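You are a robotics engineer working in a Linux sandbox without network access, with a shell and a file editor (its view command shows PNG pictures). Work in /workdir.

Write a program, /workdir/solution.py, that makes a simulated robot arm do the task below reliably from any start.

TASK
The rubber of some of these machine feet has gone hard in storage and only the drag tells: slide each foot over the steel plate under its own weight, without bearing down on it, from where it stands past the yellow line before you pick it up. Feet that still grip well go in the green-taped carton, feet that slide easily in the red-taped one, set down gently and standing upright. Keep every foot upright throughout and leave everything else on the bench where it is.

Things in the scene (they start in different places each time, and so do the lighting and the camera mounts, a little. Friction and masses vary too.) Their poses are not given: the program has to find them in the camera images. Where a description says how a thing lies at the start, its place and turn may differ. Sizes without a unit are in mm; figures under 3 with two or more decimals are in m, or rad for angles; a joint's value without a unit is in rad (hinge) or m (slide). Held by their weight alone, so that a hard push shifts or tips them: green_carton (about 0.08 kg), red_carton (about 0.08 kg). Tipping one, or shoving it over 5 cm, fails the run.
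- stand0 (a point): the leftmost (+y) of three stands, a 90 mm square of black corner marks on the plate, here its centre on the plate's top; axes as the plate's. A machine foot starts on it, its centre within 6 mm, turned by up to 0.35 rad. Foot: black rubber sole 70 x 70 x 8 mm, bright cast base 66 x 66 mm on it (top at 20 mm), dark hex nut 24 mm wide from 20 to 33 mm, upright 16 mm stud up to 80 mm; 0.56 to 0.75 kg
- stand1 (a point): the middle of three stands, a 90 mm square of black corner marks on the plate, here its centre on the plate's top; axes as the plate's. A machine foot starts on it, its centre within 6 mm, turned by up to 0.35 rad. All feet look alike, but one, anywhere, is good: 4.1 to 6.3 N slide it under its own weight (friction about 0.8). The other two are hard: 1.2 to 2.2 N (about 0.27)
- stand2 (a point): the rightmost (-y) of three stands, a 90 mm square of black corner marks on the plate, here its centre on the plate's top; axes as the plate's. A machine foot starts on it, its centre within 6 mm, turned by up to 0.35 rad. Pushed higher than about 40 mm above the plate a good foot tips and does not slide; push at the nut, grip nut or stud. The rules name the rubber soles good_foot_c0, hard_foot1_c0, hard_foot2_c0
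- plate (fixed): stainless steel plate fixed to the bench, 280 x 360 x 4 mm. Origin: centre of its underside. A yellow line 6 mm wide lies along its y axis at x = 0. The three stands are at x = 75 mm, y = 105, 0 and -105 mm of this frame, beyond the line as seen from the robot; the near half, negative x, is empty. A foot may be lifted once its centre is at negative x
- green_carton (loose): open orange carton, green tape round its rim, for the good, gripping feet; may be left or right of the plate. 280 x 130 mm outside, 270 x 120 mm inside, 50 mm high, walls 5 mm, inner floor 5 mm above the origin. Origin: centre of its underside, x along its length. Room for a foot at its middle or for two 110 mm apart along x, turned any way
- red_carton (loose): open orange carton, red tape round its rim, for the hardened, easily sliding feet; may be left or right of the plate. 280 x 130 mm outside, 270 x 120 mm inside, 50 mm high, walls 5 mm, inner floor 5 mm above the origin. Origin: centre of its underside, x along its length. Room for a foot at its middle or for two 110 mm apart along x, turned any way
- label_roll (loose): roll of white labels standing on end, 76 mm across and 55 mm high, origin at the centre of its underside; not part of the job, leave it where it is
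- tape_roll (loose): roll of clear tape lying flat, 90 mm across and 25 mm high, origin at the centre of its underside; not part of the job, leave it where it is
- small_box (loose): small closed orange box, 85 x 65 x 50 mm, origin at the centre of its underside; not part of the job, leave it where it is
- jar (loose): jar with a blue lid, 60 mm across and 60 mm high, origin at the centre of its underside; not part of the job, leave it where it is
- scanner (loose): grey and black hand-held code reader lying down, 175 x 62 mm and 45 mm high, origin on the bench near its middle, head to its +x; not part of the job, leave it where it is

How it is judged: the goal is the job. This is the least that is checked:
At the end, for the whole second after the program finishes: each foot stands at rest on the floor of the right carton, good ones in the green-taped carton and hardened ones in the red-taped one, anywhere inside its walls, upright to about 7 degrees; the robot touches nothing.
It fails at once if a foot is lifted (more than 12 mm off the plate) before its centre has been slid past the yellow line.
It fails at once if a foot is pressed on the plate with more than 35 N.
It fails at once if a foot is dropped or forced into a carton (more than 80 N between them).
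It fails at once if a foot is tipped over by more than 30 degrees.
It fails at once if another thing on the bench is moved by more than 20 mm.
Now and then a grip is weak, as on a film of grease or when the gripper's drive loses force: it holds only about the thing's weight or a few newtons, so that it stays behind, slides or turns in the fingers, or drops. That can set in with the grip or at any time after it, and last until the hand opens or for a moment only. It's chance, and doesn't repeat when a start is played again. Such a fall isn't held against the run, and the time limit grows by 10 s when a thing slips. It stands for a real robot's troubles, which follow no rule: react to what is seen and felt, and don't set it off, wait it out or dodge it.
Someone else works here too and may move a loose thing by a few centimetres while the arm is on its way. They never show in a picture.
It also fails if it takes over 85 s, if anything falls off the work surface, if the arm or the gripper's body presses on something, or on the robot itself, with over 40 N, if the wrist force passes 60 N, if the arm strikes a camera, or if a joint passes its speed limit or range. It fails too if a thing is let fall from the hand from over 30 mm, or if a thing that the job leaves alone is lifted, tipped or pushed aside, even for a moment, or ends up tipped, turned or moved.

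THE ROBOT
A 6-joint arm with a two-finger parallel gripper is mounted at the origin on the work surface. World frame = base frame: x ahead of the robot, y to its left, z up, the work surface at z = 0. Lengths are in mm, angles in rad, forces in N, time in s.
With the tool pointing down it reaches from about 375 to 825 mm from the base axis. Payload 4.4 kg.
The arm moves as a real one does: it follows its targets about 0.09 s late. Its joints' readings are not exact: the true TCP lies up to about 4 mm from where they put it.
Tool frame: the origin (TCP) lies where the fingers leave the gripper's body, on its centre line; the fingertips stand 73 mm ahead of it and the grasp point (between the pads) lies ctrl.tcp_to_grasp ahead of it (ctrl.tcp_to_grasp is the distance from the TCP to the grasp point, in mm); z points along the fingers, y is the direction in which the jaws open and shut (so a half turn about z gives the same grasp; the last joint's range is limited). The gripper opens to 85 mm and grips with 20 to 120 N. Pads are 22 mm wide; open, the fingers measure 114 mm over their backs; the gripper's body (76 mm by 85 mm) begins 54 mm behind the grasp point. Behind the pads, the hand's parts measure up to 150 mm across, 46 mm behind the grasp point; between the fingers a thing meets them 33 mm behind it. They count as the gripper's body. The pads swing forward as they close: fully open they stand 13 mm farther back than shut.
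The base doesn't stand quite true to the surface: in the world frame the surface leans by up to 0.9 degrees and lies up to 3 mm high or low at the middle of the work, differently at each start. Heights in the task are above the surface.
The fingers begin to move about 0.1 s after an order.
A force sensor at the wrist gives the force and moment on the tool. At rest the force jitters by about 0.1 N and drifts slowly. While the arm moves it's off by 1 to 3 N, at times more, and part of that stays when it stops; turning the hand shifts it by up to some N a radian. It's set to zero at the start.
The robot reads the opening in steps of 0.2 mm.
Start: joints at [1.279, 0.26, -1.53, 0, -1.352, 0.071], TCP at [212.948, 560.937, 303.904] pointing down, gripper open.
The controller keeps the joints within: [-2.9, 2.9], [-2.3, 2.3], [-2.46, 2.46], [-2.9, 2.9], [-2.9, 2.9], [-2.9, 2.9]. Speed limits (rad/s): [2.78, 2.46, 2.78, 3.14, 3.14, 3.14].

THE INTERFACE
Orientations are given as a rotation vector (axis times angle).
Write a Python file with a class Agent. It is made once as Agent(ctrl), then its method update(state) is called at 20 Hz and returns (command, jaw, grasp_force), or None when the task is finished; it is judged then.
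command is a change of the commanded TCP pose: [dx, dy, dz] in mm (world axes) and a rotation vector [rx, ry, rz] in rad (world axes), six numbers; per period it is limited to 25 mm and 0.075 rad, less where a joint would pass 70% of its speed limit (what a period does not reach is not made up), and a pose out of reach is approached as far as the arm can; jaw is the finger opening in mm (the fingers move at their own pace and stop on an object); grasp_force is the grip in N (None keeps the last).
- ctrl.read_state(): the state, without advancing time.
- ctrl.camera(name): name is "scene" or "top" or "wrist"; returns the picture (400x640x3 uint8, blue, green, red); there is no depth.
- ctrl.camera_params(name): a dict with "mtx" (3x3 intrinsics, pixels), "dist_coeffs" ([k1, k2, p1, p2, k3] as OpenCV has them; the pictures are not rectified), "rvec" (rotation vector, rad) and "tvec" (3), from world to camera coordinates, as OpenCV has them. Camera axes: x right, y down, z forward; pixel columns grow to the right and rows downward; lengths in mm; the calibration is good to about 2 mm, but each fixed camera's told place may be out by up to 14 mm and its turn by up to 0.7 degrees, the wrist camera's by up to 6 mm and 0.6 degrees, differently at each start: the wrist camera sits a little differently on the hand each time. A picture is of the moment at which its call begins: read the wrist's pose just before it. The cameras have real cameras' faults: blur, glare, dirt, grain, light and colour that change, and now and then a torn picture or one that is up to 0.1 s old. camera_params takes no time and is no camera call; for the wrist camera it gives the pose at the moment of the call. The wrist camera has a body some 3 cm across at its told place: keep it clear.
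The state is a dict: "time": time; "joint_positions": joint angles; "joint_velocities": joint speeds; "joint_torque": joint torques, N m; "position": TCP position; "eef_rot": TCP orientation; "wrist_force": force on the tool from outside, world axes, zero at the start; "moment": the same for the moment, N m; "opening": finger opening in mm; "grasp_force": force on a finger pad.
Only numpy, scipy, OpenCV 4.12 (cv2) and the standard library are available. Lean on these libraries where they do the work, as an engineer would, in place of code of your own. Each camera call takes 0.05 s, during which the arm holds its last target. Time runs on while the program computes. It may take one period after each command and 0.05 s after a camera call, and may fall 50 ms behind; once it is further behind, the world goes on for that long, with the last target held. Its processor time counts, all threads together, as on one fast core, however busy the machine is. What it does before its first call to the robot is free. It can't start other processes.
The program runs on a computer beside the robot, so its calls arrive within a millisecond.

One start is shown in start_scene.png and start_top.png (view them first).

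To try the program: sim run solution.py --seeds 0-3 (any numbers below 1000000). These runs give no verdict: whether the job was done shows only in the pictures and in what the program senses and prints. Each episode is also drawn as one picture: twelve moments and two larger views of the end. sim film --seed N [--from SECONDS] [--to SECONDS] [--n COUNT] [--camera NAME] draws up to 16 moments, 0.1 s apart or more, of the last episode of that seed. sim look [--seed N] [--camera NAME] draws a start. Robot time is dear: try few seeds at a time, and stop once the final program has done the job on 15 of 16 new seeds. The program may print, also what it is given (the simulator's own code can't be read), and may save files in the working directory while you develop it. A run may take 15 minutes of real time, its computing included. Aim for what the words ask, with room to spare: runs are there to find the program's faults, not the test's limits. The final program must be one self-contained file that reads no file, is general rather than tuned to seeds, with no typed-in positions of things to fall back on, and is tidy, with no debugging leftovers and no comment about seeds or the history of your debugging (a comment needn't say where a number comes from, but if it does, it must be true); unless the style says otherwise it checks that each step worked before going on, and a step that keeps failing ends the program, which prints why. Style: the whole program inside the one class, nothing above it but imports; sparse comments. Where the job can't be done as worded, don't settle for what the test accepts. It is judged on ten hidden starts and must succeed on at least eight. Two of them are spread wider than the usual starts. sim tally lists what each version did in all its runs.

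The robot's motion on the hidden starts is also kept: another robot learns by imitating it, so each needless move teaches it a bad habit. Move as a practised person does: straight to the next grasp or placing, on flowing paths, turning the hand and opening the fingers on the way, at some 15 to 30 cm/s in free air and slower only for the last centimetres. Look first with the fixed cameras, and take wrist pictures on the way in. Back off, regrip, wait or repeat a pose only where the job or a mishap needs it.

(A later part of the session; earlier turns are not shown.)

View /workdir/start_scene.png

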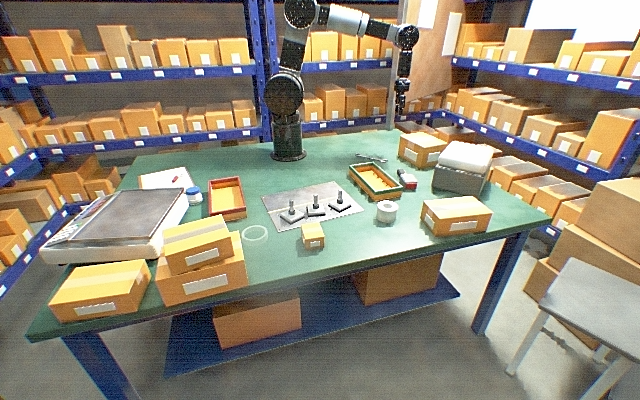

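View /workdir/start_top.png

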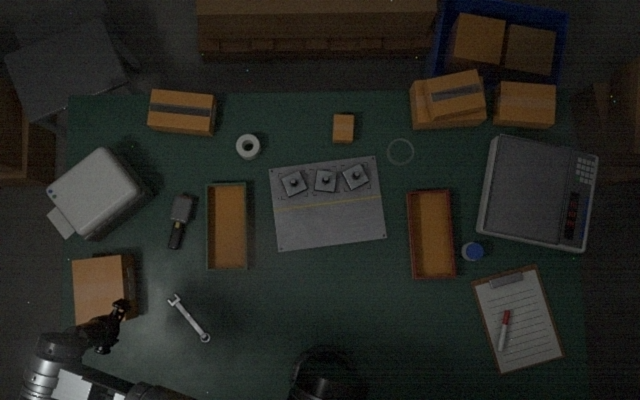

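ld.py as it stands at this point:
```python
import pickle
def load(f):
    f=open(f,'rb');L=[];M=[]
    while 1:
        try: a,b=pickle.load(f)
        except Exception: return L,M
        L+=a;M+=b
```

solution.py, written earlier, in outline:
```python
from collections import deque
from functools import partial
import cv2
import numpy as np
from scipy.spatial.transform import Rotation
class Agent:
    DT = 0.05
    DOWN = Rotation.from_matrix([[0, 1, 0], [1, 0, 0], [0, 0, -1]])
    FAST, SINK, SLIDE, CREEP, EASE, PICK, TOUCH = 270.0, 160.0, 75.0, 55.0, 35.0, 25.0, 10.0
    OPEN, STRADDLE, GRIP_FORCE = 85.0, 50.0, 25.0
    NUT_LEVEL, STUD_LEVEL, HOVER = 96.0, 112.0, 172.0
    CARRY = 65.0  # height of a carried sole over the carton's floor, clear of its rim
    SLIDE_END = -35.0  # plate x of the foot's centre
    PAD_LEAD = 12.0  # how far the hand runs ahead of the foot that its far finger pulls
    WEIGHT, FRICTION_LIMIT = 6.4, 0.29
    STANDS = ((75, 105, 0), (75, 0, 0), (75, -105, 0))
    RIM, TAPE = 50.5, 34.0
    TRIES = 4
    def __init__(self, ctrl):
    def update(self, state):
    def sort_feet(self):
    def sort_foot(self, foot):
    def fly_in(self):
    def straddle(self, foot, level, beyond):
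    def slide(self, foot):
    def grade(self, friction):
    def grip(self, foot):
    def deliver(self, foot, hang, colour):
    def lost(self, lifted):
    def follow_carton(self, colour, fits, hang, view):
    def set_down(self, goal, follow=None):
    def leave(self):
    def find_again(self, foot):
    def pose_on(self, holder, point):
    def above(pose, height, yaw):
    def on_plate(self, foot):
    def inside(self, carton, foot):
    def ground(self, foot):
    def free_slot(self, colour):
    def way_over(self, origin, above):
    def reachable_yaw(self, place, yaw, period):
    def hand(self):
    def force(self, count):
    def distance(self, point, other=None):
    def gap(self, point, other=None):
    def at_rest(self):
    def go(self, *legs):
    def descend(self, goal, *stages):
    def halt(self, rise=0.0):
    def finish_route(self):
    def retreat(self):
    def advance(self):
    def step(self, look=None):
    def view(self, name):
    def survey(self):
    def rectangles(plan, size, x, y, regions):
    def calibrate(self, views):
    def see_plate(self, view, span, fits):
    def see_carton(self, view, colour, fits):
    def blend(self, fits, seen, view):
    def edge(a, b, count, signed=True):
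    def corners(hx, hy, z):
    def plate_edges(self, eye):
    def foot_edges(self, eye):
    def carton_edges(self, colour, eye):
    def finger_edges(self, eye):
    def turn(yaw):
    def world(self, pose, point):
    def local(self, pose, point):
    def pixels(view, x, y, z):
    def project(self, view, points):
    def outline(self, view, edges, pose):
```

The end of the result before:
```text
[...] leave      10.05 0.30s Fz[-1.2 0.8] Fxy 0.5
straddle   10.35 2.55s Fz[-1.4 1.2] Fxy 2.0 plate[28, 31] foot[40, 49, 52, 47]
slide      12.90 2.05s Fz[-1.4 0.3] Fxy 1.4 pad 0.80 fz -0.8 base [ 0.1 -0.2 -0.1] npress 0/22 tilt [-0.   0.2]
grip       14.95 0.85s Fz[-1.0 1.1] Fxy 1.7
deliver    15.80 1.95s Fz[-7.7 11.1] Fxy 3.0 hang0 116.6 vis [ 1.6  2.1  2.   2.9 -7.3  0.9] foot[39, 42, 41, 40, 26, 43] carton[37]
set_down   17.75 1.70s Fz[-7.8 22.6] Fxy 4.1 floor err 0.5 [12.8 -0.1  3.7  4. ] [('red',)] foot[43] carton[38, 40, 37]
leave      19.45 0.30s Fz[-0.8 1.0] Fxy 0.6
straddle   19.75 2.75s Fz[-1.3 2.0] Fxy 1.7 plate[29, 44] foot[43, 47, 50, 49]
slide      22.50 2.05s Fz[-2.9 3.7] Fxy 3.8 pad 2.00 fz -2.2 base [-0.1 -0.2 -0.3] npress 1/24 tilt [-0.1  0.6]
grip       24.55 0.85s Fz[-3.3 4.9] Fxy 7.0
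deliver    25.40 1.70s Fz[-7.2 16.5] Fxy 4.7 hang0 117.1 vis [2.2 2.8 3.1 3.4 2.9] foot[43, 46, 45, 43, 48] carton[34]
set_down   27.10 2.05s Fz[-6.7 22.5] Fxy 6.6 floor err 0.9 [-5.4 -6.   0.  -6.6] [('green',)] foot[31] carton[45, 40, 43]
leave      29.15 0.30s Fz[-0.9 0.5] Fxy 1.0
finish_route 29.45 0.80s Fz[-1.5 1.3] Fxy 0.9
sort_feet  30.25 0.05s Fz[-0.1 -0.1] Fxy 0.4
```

```bash
cd /workdir; python3 an.py d/r23550.pkl 24.5 25.8 1| cut -c1-110;  python3 an.py d/r23544.pkl 19.3 20.2 1| cut -c1-110; python3 an.py d/r23546.pkl 6.1 7 1| cut -c1-110; python3 an.py d/r23546.pkl 11.3 13 2| cut -c1-110; cp a.png b.png; python3 an.py d/r23547.pkl 6 8.1 3| cut -c1-110; cp a.png c.png;  python3 an.py d/r23547.pkl 11.1 12.5 0; cp a.png e.png; python3 an.py d/r23547.pkl 19.5 26 0 >/dev/null;python3 -c "
import cv2,numpy as np
cv2.imwrite('a.png',np.vstack([cv2.imread(x+'.png') for x in 'bcea']))"
```

View /workdir/a.png

```text
slide     24.50 [ -24.1  -105.7   100.     -0.07] e[10.3 -0.4  0.4] F[ 3.7 -0.6  3.7] o50.1 g2.0
grip      24.55 [ -27.6  -105.7   100.3    -0.07] e[10.2 -0.3  0.5] F[ 2.4 -0.3 -3.3] o50.1 g1.1
grip      24.60 [ -31.6  -105.7   100.5    -0.07] e[ 9.2 -0.3  0.3] F[ 1.7 -0.8 -2.4] o50.1 g1.0
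grip      24.65 [ -35.4  -105.7   100.6    -0.07] e[ 7.4 -0.2 -0.1] F[ 3.2 -0.6 -1.1] o50.1 g1.3
grip      24.70 [ -39.   -105.7   100.7    -0.07] e[ 4.7  0.  -0.9] F[ 1.7 -0.4 -2.3] o50.1 g1.0
grip      24.75 [ -42.1  -105.7   101.     -0.07] e[ 1.5  0.3 -1.7] F[ 1.6 -0.5 -2.4] o50.1 g0.9
grip      24.80 [ -44.2  -105.7   101.8    -0.07] e[-1.7  0.5 -2.4] F[ 1.2 -0.4 -2.3] o50.1 g0.9
grip      24.85 [ -44.6  -105.7   103.     -0.07] e[-3.8  0.6 -2.9] F[ 1.3 -0.7 -2. ] o50.1 g0.8
grip      24.90 [ -44.2  -105.7   103.9    -0.07] e[-5.1  0.7 -3.7] F[ 0.1 -0.4  0.4] o50.1 g0.0
grip      24.95 [ -43.9  -105.7   104.2    -0.07] e[-6.3  0.7 -5. ] F[ 0.5 -0.1 -0.4] o50.1 g0.0
grip      25.00 [ -43.2  -105.7   105.7    -0.07] e[-6.9  0.8 -5.1] F[-0.7 -0.2 -0.4] o50.1 g0.0
grip      25.05 [ -41.4  -105.8   108.1    -0.07] e[-5.7  0.6 -4.2] F[-0.3  0.3 -0.4] o50.1 g0.0
grip      25.10 [ -38.5  -105.9   110.8    -0.07] e[-3.2  0.3 -2.9] F[ 0.4 -0.6  0.3] o50.1 g0.0
grip      25.15 [ -35.7  -106.    113.1    -0.07] e[-0.7  0.  -1.8] F[ 0.3 -0.9  0.1] o50.1 g0.0
grip      25.20 [ -34.   -106.1   114.7    -0.07] e[ 1.  -0.2 -1.5] F[ 0.8 -0.4 -0. ] o44.2 g0.0
grip      25.25 [ -33.5  -106.1   115.6    -0.07] e[ 1.5 -0.2 -1.8] F[ 0.2 -0.5 -0.2] o36.7 g0.0
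grip      25.30 [ -33.9  -106.1   116.     -0.07] e[ 1.1 -0.2 -2.7] F[ 0.2 -0.4 -0.1] o29.3 g0.0
grip      25.35 [ -34.   -106.1   116.     -0.07] e[ 1.  -0.2 -3.9] F[ 6.8 -1.5  4.9] o21.9 g2.9
deliver   25.40 [ -34.7  -106.1   116.1    -0.07] e[ 0.3 -0.1 -5.2] F[ 1.  -1.2 16.5] o15.2 g30.1
deliver   25.45 [ -35.2  -106.1   116.2    -0.07] e[-0.2 -0.  -7. ] F[ 4.6 -1.  -0.5] o15.2 g28.0
deliver   25.50 [ -36.5  -106.    116.4    -0.07] e[-1.5  0.1 -9.5] F[-0.3 -0.4 -6.1] o15.2 g27.4
deliver   25.55 [ -37.3  -106.    117.2    -0.07] e[ -2.3   0.2 -12.7] F[-0.1 -0.1 -6.5] o15.2 g27.4
deliver   25.60 [ -37.9  -105.9   118.7    -0.07] e[ -2.9   0.3 -16.4] F[ 0.2 -0.2 -6.8] o15.2 g27.4
deliver   25.65 [ -38.4  -105.9   121.5    -0.07] e[ -3.3   0.6 -20.1] F[ 0.3 -0.  -7.2] o15.2 g27.4
deliver   25.70 [ -38.5  -105.9   126.1    -0.07] e[ -2.9   1.6 -22.6] F[ 0.1  0.2 -7.1] o15.2 g27.4
deliver   25.75 [ -38.1  -105.9   132.5    -0.07] e[ -1.3   4.  -23.4] F[-0.2  0.2 -6.9] o15.2 g27.4
deliver   25.80 [ -37.4  -106.1   140.5    -0.06] e[  4.7  15.3 -27.9] F[ 0.9  0.1 -7.2] o15.2 g27.4
set_down  19.30 [-292.6   293.2   138.3    -0.13] e[ 0.2 -0.1  7.5] F[-0.  -0.4 -6.5] o15.2 g25.6
set_down  19.35 [-293.2   292.4   134.2    -0.13] e[-0.5 -0.9  5.7] F[-0.5 -0.7 -6.5] o15.2 g25.6
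set_down  19.40 [-293.2   292.3   131.5    -0.13] e[-0.6 -1.   4.8] F[-0.3 -0.3 -6.4] o15.2 g25.6
set_down  19.45 [-292.9   292.7   129.8    -0.13] e[-0.2 -0.5  4.5] F[ 0.   0.2 -6.1] o15.2 g25.6
set_down  19.50 [-292.5   293.3   128.6    -0.13] e[0.3 0.  4.3] F[ 0.4  0.1 -6. ] o15.2 g25.6
set_down  19.55 [-292.2   293.8   127.7    -0.13] e[0.6 0.5 4. ] F[ 0.1  0.2 -5.8] o15.2 g25.6
set_down  19.60 [-292.    294.1   126.8    -0.13] e[0.8 0.7 3.6] F[-0.1  0.1 -5.6] o15.2 g25.6
set_down  19.65 [-292.    294.1   125.9    -0.13] e[0.8 0.7 3.3] F[ 0.1  0.1 -5.7] o15.2 g25.6
set_down  19.70 [-292.1   293.9   125.1    -0.13] e[0.7 0.6 3. ] F[-0.1 -0.1 -5.7] o15.2 g25.6
set_down  19.75 [-292.2   293.8   124.4    -0.13] e[0.6 0.4 2.8] F[-0.  -0.  -5.6] o15.2 g25.6
set_down  19.80 [-292.3   293.7   123.8    -0.13] e[0.5 0.3 2.6] F[ 0.   0.  -5.5] o15.2 g25.6
set_down  19.85 [-292.3   293.6   123.2    -0.13] e[0.5 0.3 2.5] F[-0.1 -0.2 -5.7] o15.2 g25.6
set_down  19.90 [-292.3   293.6   122.6    -0.13] e[0.4 0.2 2.5] F[-0.2  0.2 -5.7] o15.2 g25.6
set_down  19.95 [-292.3   293.6   122.     -0.13] e[0.4 0.2 2.4] F[ 0.3  0.2 -5.9] o15.2 g25.6
set_down  20.00 [-292.3   293.6   121.6    -0.13] e[ 0.   0.  -1.5] F[-0.7 -2.4 16.3] o15.2 g27.8
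set_down  20.05 [-292.3   293.6   121.4    -0.13] e[ 0.   0.  -1.7] F[-2.7 -1.9 47. ] o15.2 g30.8
set_down  20.10 [-292.3   293.6   121.4    -0.13] e[ 0.   0.  -1.7] F[-2.7 -1.9 46.4] o15.2 g30.8
leave     20.15 [-292.3   293.6   121.3    -0.13] e[-0.1 -0.1 -2. ] F[0.9 1.1 1.4] o21.1 g0.0
leave     20.20 [-292.4   293.5   121.2    -0.13] e[-0.1 -0.1 -2.9] F[0.2 0.4 0.5] o28.5 g0.0
grip      6.11 [-34.4  106.8  118.4    0.01] e[ 0.6  1.6 -3. ] F[0.1 0.1 0.1] o29.3 g0.0
grip      6.16 [-35.   106.2  118.5    0.01] e[ 0.   1.1 -4.2] F[ 4.3 -0.5  2.2] o21.7 g1.2
deliver   6.21 [-35.9  105.7  118.6    0.01] e[-0.9  0.5 -5.5] F[1.4 1.6 3.3] o15.3 g26.1
deliver   6.26 [-36.5  105.3  119.     0.01] e[-1.5  0.2 -6.9] F[-0.1  0.8 -6.6] o15.3 g24.4
deliver   6.31 [-37.   105.1  120.     0.01] e[-2.  -0.1 -8.6] F[-0.3  0.5 -7.7] o15.3 g24.5
deliver   6.36 [-37.3  104.9  121.5    0.01] e[ -2.3  -0.3 -11. ] F[ 0.1  0.5 -8.1] o15.3 g24.5
deliver   6.41 [-37.6  104.7  123.7    0.01] e[ -2.6  -0.5 -14.2] F[-0.   0.4 -5.8] o15.2 g24.4
deliver   6.46 [-37.7  104.6  127.     0.01] e[ -2.6  -0.3 -17.2] F[ 0.3 -0.3 -4.8] o15.2 g24.4
deliver   6.51 [-37.5  104.7  131.7    0.01] e[ -2.2   0.9 -19.3] F[-0.7 -0.3 -5. ] o15.0 g24.4
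deliver   6.56 [-37.2  104.6  137.7    0.01] e[ -0.5   9.1 -24.7] F[-0.5  0.5 -5.3] o14.9 g24.4
     >> 6.56 foot_edges () [449.99  98.7   10.91  -0.22   0.     0.  ] s=0.42 cpu=11
deliver   6.66 [-35.5  103.7  153.     0.02] e[  2.7  16.1 -13. ] F[ 0.   2.1 -4.3] o13.3 g24.2
finish_route 6.71 [-34.5  101.3  160.     0.02] e[ 5.5 23.6 -8.5] F[ 0.   1.9 -0.5] o6.8 g0.0
finish_route 6.76 [-34.1   95.8  166.7    0.02] e[ 7.7 28.  -3.5] F[-0.1  1.7 -0.1] o0.5 g0.0
finish_route 6.81 [-32.9   88.1  173.1    0.03] e[10.3 27.8  0.9] F[0.5 0.9 0.3] o0.0 g0.0
finish_route 6.86 [-32.6   78.7  177.8    0.04] e[11.2 21.4  3.1] F[ 0.4  0.8 -0.1] o5.9 g0.0
finish_route 6.91 [-33.8   69.1  180.9    0.04] e[9.6 9.9 2.6] F[ 0.6 -1.   0.1] o13.3 g0.0
finish_route 6.96 [-35.8   61.6  183.     0.04] e[ 6.4 -4.   0.5] F[-0.1 -1.1 -0.2] o20.8 g0.0
deliver   11.36 [-100.8  -243.    190.5     0.31] e[10.8 46.5  7.1] F[-0.1  1.7 -6.9] o15.2 g29.1
     >> 11.36 carton_edges ('red',) [ 429.59 -287.24  -14.35    0.08    0.      0.  ] s=0.29 cpu=42
     >> 11.36 foot_edges () [ 394.   -250.02   68.68    0.03    0.      0.  ] s=0.48 cpu=12
deliver   11.51 [-108.   -280.8   190.1     0.32] e[ 9.3 16.5  8.5] F[ 0.4 -0.4 -7.3] o15.2 g29.1
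     >> 11.56 carton_edges ('red',) [ 430.21 -287.76  -13.86    0.08    0.      0.  ] s=0.34 cpu=35
     >> 11.56 foot_edges () [ 384.6  -296.92   66.99    0.06    0.      0.  ] s=0.47 cpu=11
set_down  11.66 [-116.6  -298.4   186.2     0.33] e[ 7.4 -8.9 11. ] F[-2.1 -1.6 -8.6] o15.2 g29.0
set_down  11.76 [-119.2  -295.9   182.8     0.33] e[ 6.2 -9.9 22.4] F[ 0.3 -1.2 -6.3] o15.2 g29.2
     >> 11.76 carton_edges ('red',) [ 432.27 -286.55   -7.03    0.07    0.      0.  ] s=0.35 cpu=43
set_down  11.91 [-125.4  -285.4   169.7     0.33] e[-0.6  0.6 21.1] F[-1.5  1.5 -8. ] o15.2 g29.1
     >> 11.96 carton_edges ('red',) [ 431.97 -287.6    -8.51    0.06    0.      0.  ] s=0.43 cpu=44
set_down  12.06 [-123.1  -286.2   154.1     0.33] e[ 1.  -0.6 17.5] F[-0.2 -0.  -7.4] o15.2 g29.1
set_down  12.16 [-123.1  -286.1   142.      0.33] e[ 0.5 -1.  10.7] F[ 0.4 -0.8 -7.5] o15.2 g29.1
set_down  12.26 [-124.1  -284.9   131.8     0.33] e[-1.   0.1  4.6] F[-0.4  0.2 -7.4] o15.2 g29.1
set_down  12.36 [-124.4  -283.9   126.2     0.33] e[-1.4  0.9  1.5] F[-0.3  0.2 -8.1] o15.2 g29.1
set_down  12.46 [-123.6  -284.    124.8     0.33] e[-0.6  0.8  1.3] F[-0.3 -0.  -7.5] o15.2 g29.1
set_down  12.56 [-122.6  -284.5   124.7     0.33] e[0.3 0.3 2.3] F[ 0.   0.1 -7.3] o15.2 g29.1
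set_down  12.66 [-122.   -284.9   124.7     0.33] e[ 0.9 -0.   3.3] F[-0.3  0.2 -6.5] o15.2 g25.6
set_down  12.76 [-121.7  -285.1   124.5     0.33] e[ 0.   0.  -1.5] F[-0.5 -1.2  6.1] o15.0 g26.1
set_down  12.86 [-121.7  -285.1   124.4     0.33] e[-0.   0.  -1.6] F[ 0.3 -0.8  5.2] o15.0 g26.1
leave     12.96 [-122.1  -284.8   124.4     0.33] e[-0.4  0.3 -2.7] F[-0.1 -0.  -0.2] o28.4 g0.0
deliver   6.00 [-37.  107.9 119.6  -0.1] e[-2.1 -0.6 -8.8] F[ 0.  -0.4 -7.8] o15.2 g27.1
deliver   6.15 [-37.6 107.6 126.7  -0.1] e[ -2.8  -1.1 -17.5] F[ 0.2 -0.2 -8.8] o15.2 g27.1
     >> 6.25 foot_edges () [412.65 153.84   4.43  -0.13   0.     0.  ] s=0.25 cpu=11
set_down  6.35 [-34.  109.9 153.   -0.1] e[ 3.2  1.7 15.7] F[-1.  -0.6 -4.4] o15.2 g27.3
set_down  6.50 [-30.2 112.4 150.4  -0.1] e[ 7.3  3.7 13.9] F[ 1.3  0.9 -6.6] o15.2 g27.1
set_down  6.65 [-36.7 108.2 137.8  -0.1] e[0.4 0.2 2.8] F[-0.3 -0.5 -7.9] o15.2 g27.1
set_down  6.80 [-37.4 107.7 134.2  -0.1] e[-0.3 -0.2  0.7] F[ 0.1  0.1 -7.5] o15.2 g27.1
set_down  6.95 [-36.7 108.1 133.9  -0.1] e[0.4 0.2 1.9] F[ 0.5 -0.  -6.9] o15.2 g27.1
set_down  7.10 [-36.6 108.2 133.1  -0.1] e[0.4 0.2 2.6] F[ 0.1 -0.4 -7.1] o15.2 g27.1
set_down  7.25 [-36.5 108.3 132.   -0.1] e[0.6 0.3 3. ] F[ 0.3 -0.1 -7. ] o15.2 g27.1
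set_down  7.40 [-36.8 108.1 129.8  -0.1] e[0.3 0.2 2.3] F[ 0.3 -0.  -7.1] o15.2 g27.1
set_down  7.55 [-37.  107.9 127.7  -0.1] e[0.  0.  1.7] F[ 0.1 -0.1 -7.1] o15.2 g27.1
set_down  7.70 [-37.  107.9 126.3  -0.1] e[0.1 0.  1.8] F[ 0.3 -0.1 -7.3] o15.2 g27.1
set_down  7.85 [-36.9 108.  125.   -0.1] e[0.2 0.1 2. ] F[ 0.5 -0.  -7.2] o15.2 g27.1
set_down  8.00 [-37.  108.  124.   -0.1] e[-0.1 -0.1 -2. ] F[ 0.5  0.5 -7. ] o15.2 g27.1
     >> 11.50 foot_edges () [411.31 158.24  34.25  -0.15   0.     0.  ] s=0.25 cpu=15
     >> 11.80 foot_edges () [436.88 198.52  95.39  -0.13   0.     0.  ] s=0.32 cpu=11
     >> 12.10 foot_edges () [471.38 264.07  86.78  -0.07   0.     0.  ] s=0.25 cpu=10
     >> 12.30 carton_edges ('green',) [514.54 372.21   3.05   0.05   0.     0.  ] s=0.41 cpu=20
     >> 12.30 foot_edges () [498.93 310.94  75.31  -0.02   0.     0.  ] s=0.26 cpu=11
```

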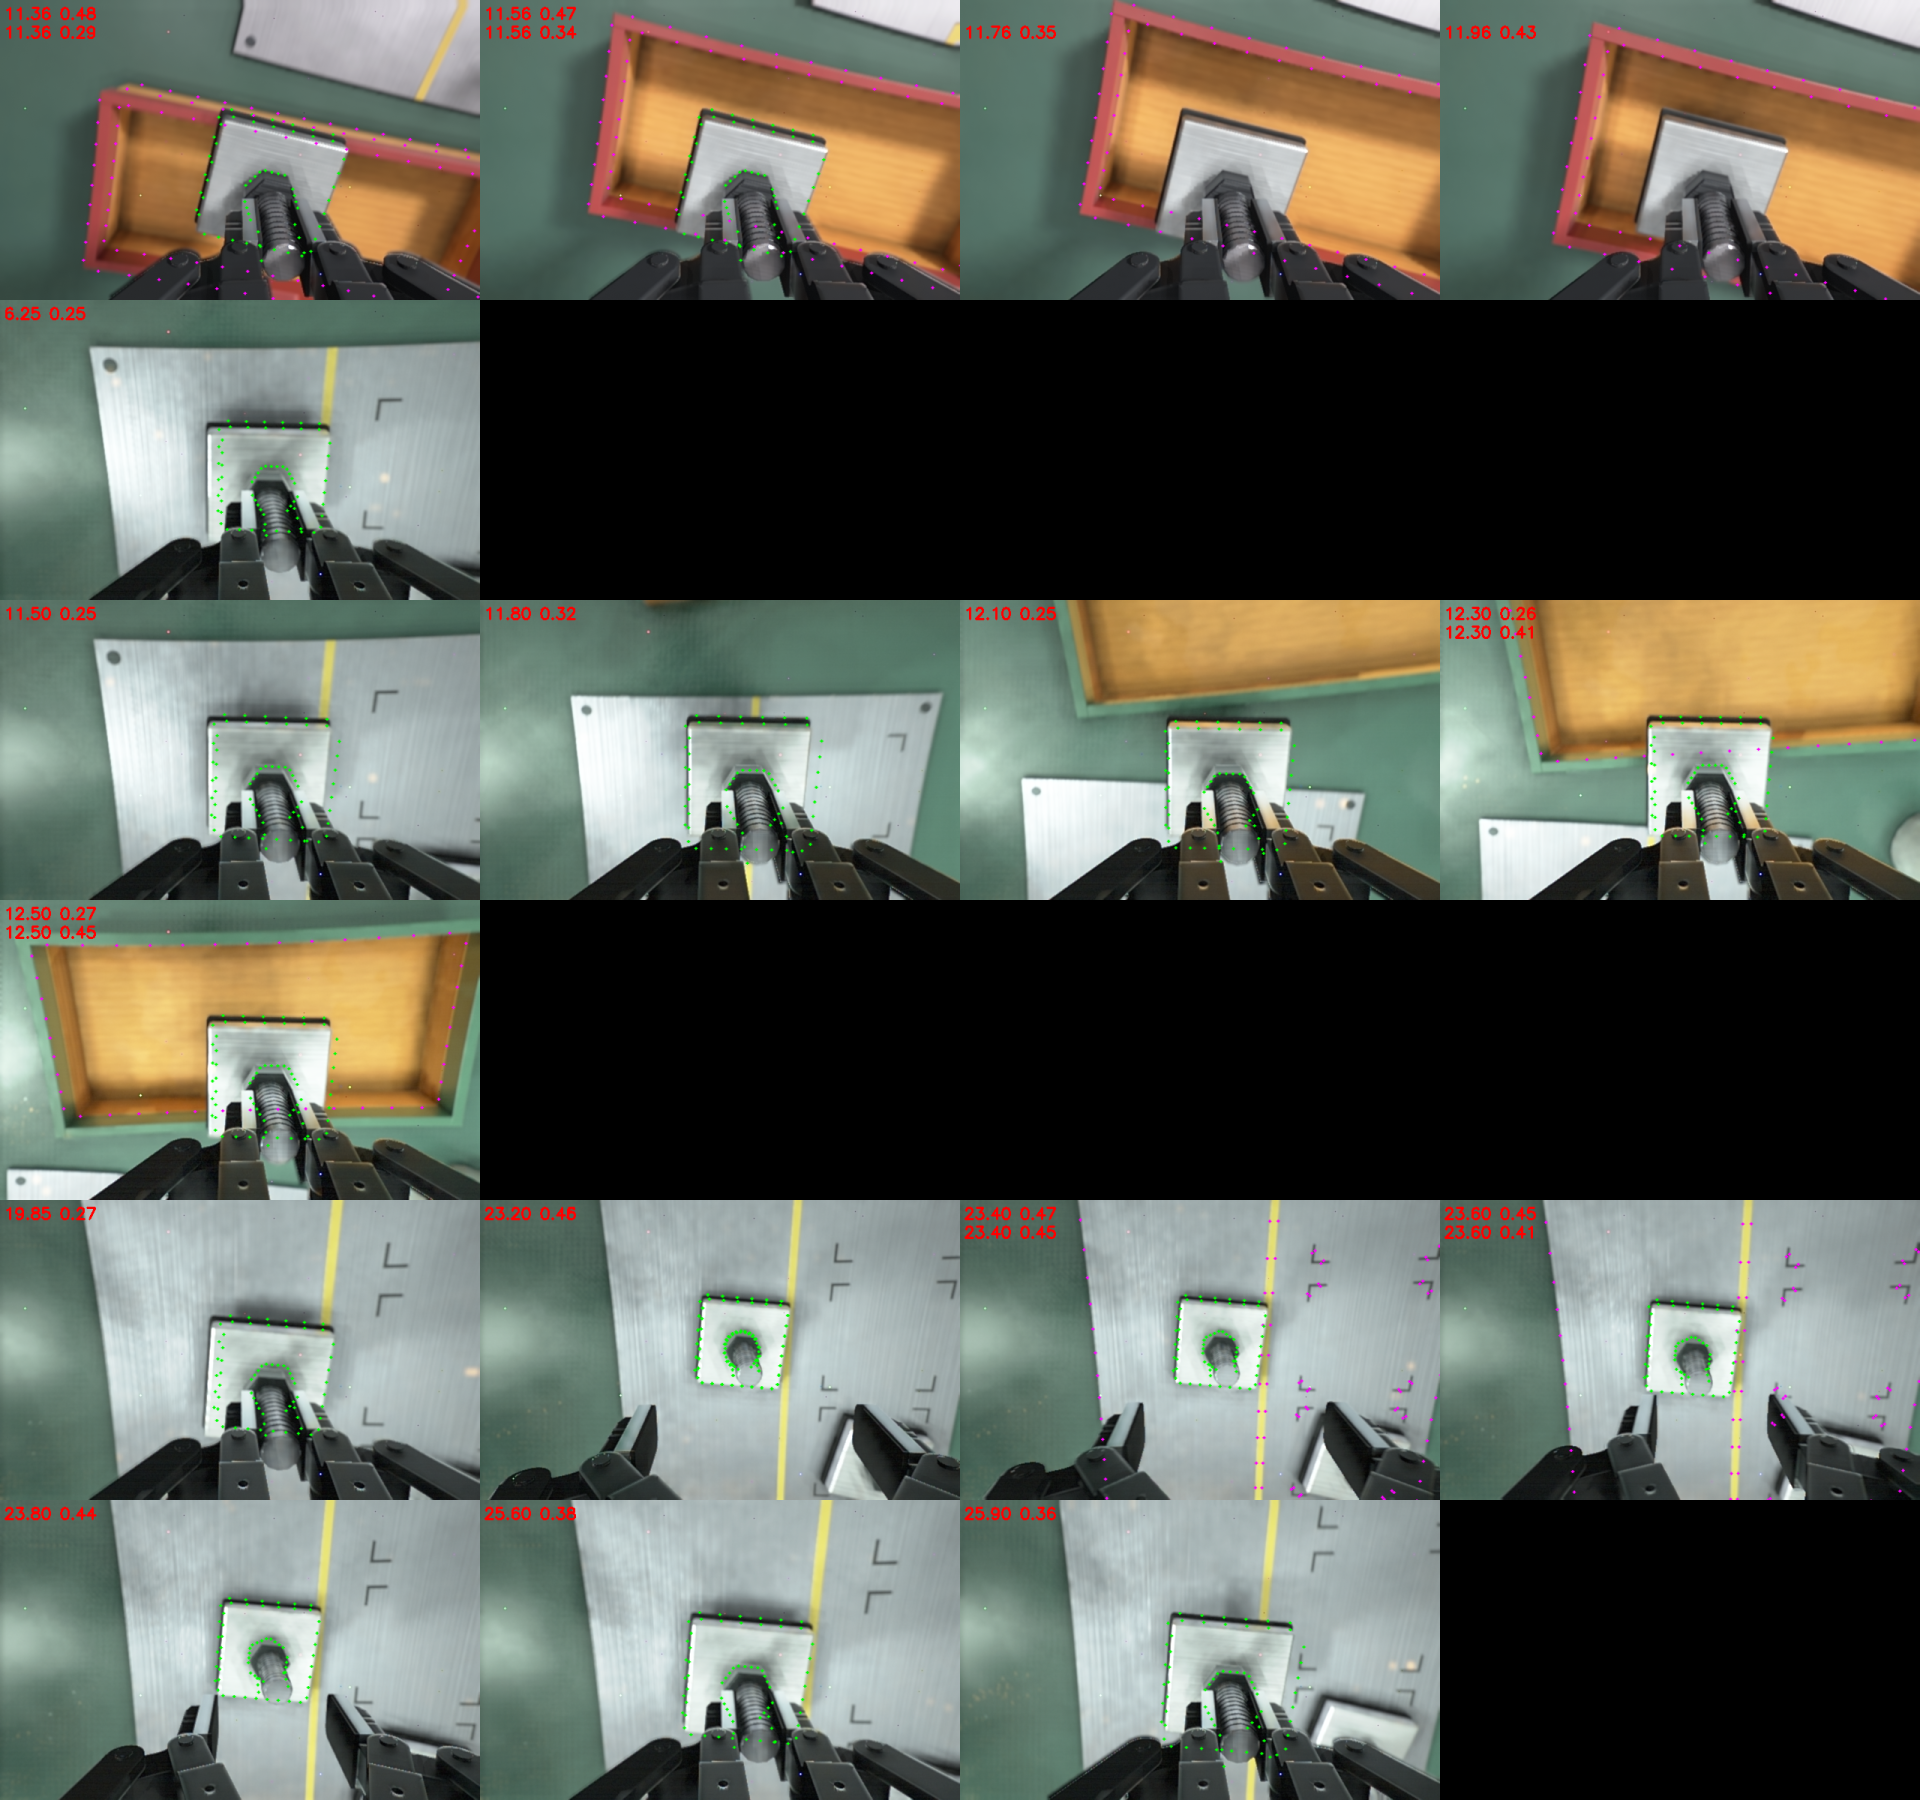

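```bash
cd /workdir; cat > tr2.py <<'E'
exec(open('tr.py').read().split('def mk')[0].replace('range(75)','range(95)').replace('75,3','95,3'))
def mk(cx,cz,v1,v2,ex): return [(6,116,160),(6,102,55),(-6,96,35),(-25,98,55),(-122,101,75),(-122+cx,cz,v1),(-122+cx+ex,cz+25,v2)]
par=list(itertools.product([8,11,14],[106,109,112,115],[35,55,80],[25,40,55],[0,3]))
O=run([mk(*p) for p in par]);res=[]
for i,p in enumerate(par):
  for trig in (103,105,107,109):
    c=[];info=[]
    for o in O[i].reshape(-1,95,3):
        x,z=o[:,0],o[:,2];k=np.argmax((x<-100)&(z>trig)&(np.arange(95)>30));k=min(k,84);foot=x.min()+12
        off=foot-x[k+5:k+7].mean();vz=np.diff(z)[k+5:k+9].min()/.05;h=z[k+7];tip=z[k+5]-73
        c.append(max(abs(off)-2,0)+max(20-vz,0)/4+max(h-116,0)/2+max(36-tip,0));info.append((off,vz,h,tip,foot))
    res.append((np.mean(c),p,trig,np.mean(info,0)))
for r in sorted(res,key=lambda r:r[0])[:12]+[r for r in res if r[1]==(11,112,55,25,0)]:print(*r)
E
python3 tr2.py
cat > t6.py <<'E'
from solution import *
from ld import load
import itertools
np.set_printoptions(precision=1,suppress=True,linewidth=220)
A=Agent.__new__(Agent)
for f in ['d/r23544.pkl','d/r23546.pkl','d/r23547.pkl','d/r23550.pkl']:
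    L,M=load(f)
    for tag,g in itertools.groupby(L,key=lambda l:l[0]):
        if tag!='deliver': continue
        g=list(g);ms=[m for m in M if 'foot' in m['name'] and g[0][1]['time']<m['t']<g[-1][1]['time']+.11];ref=None;o=[]
        for m in ms:
            v=m['view'];hang=v['hand'][2]-m['guess'][2]-14 if ref is None else hang
            T=v['tool']@A.DOWN.as_matrix().T;w=dict(v,rot=v['rot']@T,eye=(v['eye']-v['hand'][:3])@T)
            if ref is None: ref,s=A.match(w,'bright',A.foot_edges,(0,0,-hang,0,0,0),(2,7,0,.8));o.append((0,s*100))
            else:
                p,s=A.match(w,'bright',A.foot_edges,ref-(0,0,15,0,0,0),(0,0,20,.05),(2.5,1.2));o.append((ref[2]-p[2],s*100))
        if ms: print(f,ref[:4]*(1,1,1,57),*np.array(o).T)
E
python3 t6.py
```

```text
0.2021357127865618 (14, 106, 35, 25, 3) 107 [  -0.9   35.2  116.    39.1 -107.5]
0.20953820586173796 (14, 106, 35, 40, 3) 105 [  -1.    32.4  114.2   37.5 -107.5]
0.22188390950107362 (14, 109, 35, 25, 0) 109 [  -0.2   27.1  115.8   39.6 -107.7]
0.2224857705242774 (14, 109, 35, 40, 3) 105 [  -0.5   20.8  114.    38.6 -107.7]
0.30234611997728206 (14, 106, 35, 40, 0) 105 [  -0.    34.2  114.2   37.3 -107.5]
0.3095746323341852 (14, 109, 35, 25, 3) 109 [  -1.    24.3  115.6   39.8 -107.7]
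0.45696656044403977 (14, 109, 35, 40, 3) 107 [  -1.    26.8  116.    39.9 -107.7]
0.4864918382656356 (14, 106, 35, 25, 0) 107 [   0.2   34.   116.6   39.6 -107.5]
0.4880498758763707 (14, 112, 35, 55, 0) 105 [   0.4   25.5  116.6   40.8 -107.9]
0.505510946920206 (14, 109, 35, 55, 0) 105 [  -0.    31.2  116.1   39.5 -107.7]
0.5215498187511969 (14, 109, 35, 55, 3) 105 [  -0.8   32.   116.3   39.7 -107.7]
0.5339958632270244 (14, 106, 55, 25, 3) 107 [   0.2   21.1  113.4   37.9 -106.3]
7.27248357585655 (11, 112, 55, 25, 0) 103 [   7.2   11.5  114.9   37.4 -107.1]
6.292472535485818 (11, 112, 55, 25, 0) 105 [   4.9    7.9  116.4   41.1 -107.1]
5.258062037262562 (11, 112, 55, 25, 0) 107 [   3.5    9.   118.    43.8 -107.1]
4.9443186108346895 (11, 112, 55, 25, 0) 109 [   3.4   10.8  118.4   44.  -107.1]
d/r23544.pkl [   0.2   -2.4 -116.9  -18.9] [ 0.   0.2  0.1  0.1  0.1  0.  -0.2  0.1 -0.1] [34.6 36.7 33.3 31.4 35.1 35.5 33.5 32.2 35.8]
d/r23544.pkl [   0.1   -0.4 -116.5    5.6] [0.  0.7 0.6 0.7 0.7 0.6 0.6 0.6] [26.2 26.4 31.6 30.2 28.6 28.4 30.6 28.5]
d/r23544.pkl [   0.3   -2.9 -116.6  -18.3] [0.  0.2 0.2 0.1 0.1 0.2 0.6] [32.5 32.7 37.8 31.6 28.7 28.4 29.2]
d/r23546.pkl [   0.2    0.9 -116.8  -13. ] [0.] [35.6]
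d/r23546.pkl [   0.6   -0.8 -118.3  -14.2] [0.  0.6 0.7 0.6 0.4 0.4 0.6] [43.7 46.8 46.9 47.4 47.7 47.4 45.8]
d/r23546.pkl [   2.2    0.9 -116.8   20.1] [ 0.   0.1 -0.2 -0.4 -0.8] [32.7 35.2 36.6 34.1 34.3]
d/r23546.pkl [   0.7   -0.9 -117.     4. ] [0.  0.2 0.5 0.5 0.2 0.2] [31.3 31.4 31.4 26.8 32.4 31.7]
d/r23547.pkl [   2.9   -3.6 -116.7   -1.4] [0.] [23.9]
d/r23547.pkl [   4.     0.3 -119.2   -1.6] [ 0.  -2.2 -1.1 -1.  -0.9] [23.6 25.5 23.2 24.4 25.2]
d/r23547.pkl [  -1.1   -1.8 -116.5   -5.4] [0.] [35.7]
d/r23547.pkl [  -1.    -0.1 -119.    -5.5] [ 0.  -0.5 -0.5 -1.4 -1.  -1.1 -1.3 -1.1 -1.3] [38.3 39.9 42.  39.3 39.7 38.9 38.1 40.2 38.9]
d/r23547.pkl [  -0.4   -1.3 -116.3  -12.4] [ 0.  -0.9 -1.2 -1.6 -1.8 -1.6 -1.6] [37.2 42.1 42.9 42.3 40.9 38.7 38.7]
d/r23550.pkl [   0.5   -3.2 -117.1   13.8] [ 0.   0.1 -0.3 -0.4 -0.3 -0.1] [35.3 35.2 35.8 35.4 36.9 36.6]
d/r23550.pkl [   0.4   -3.1 -116.5  -17.6] [ 0.   0.2  0.1 -0.1 -0.   0.1  0.3] [39.8 41.6 40.  37.7 34.5 41.  41.1]
d/r23550.pkl [   0.4    0.2 -117.1  -17. ] [0.  0.8 1.  0.6 0.7 0.9] [43.3 47.  44.6 42.  46.9 38.1]
```

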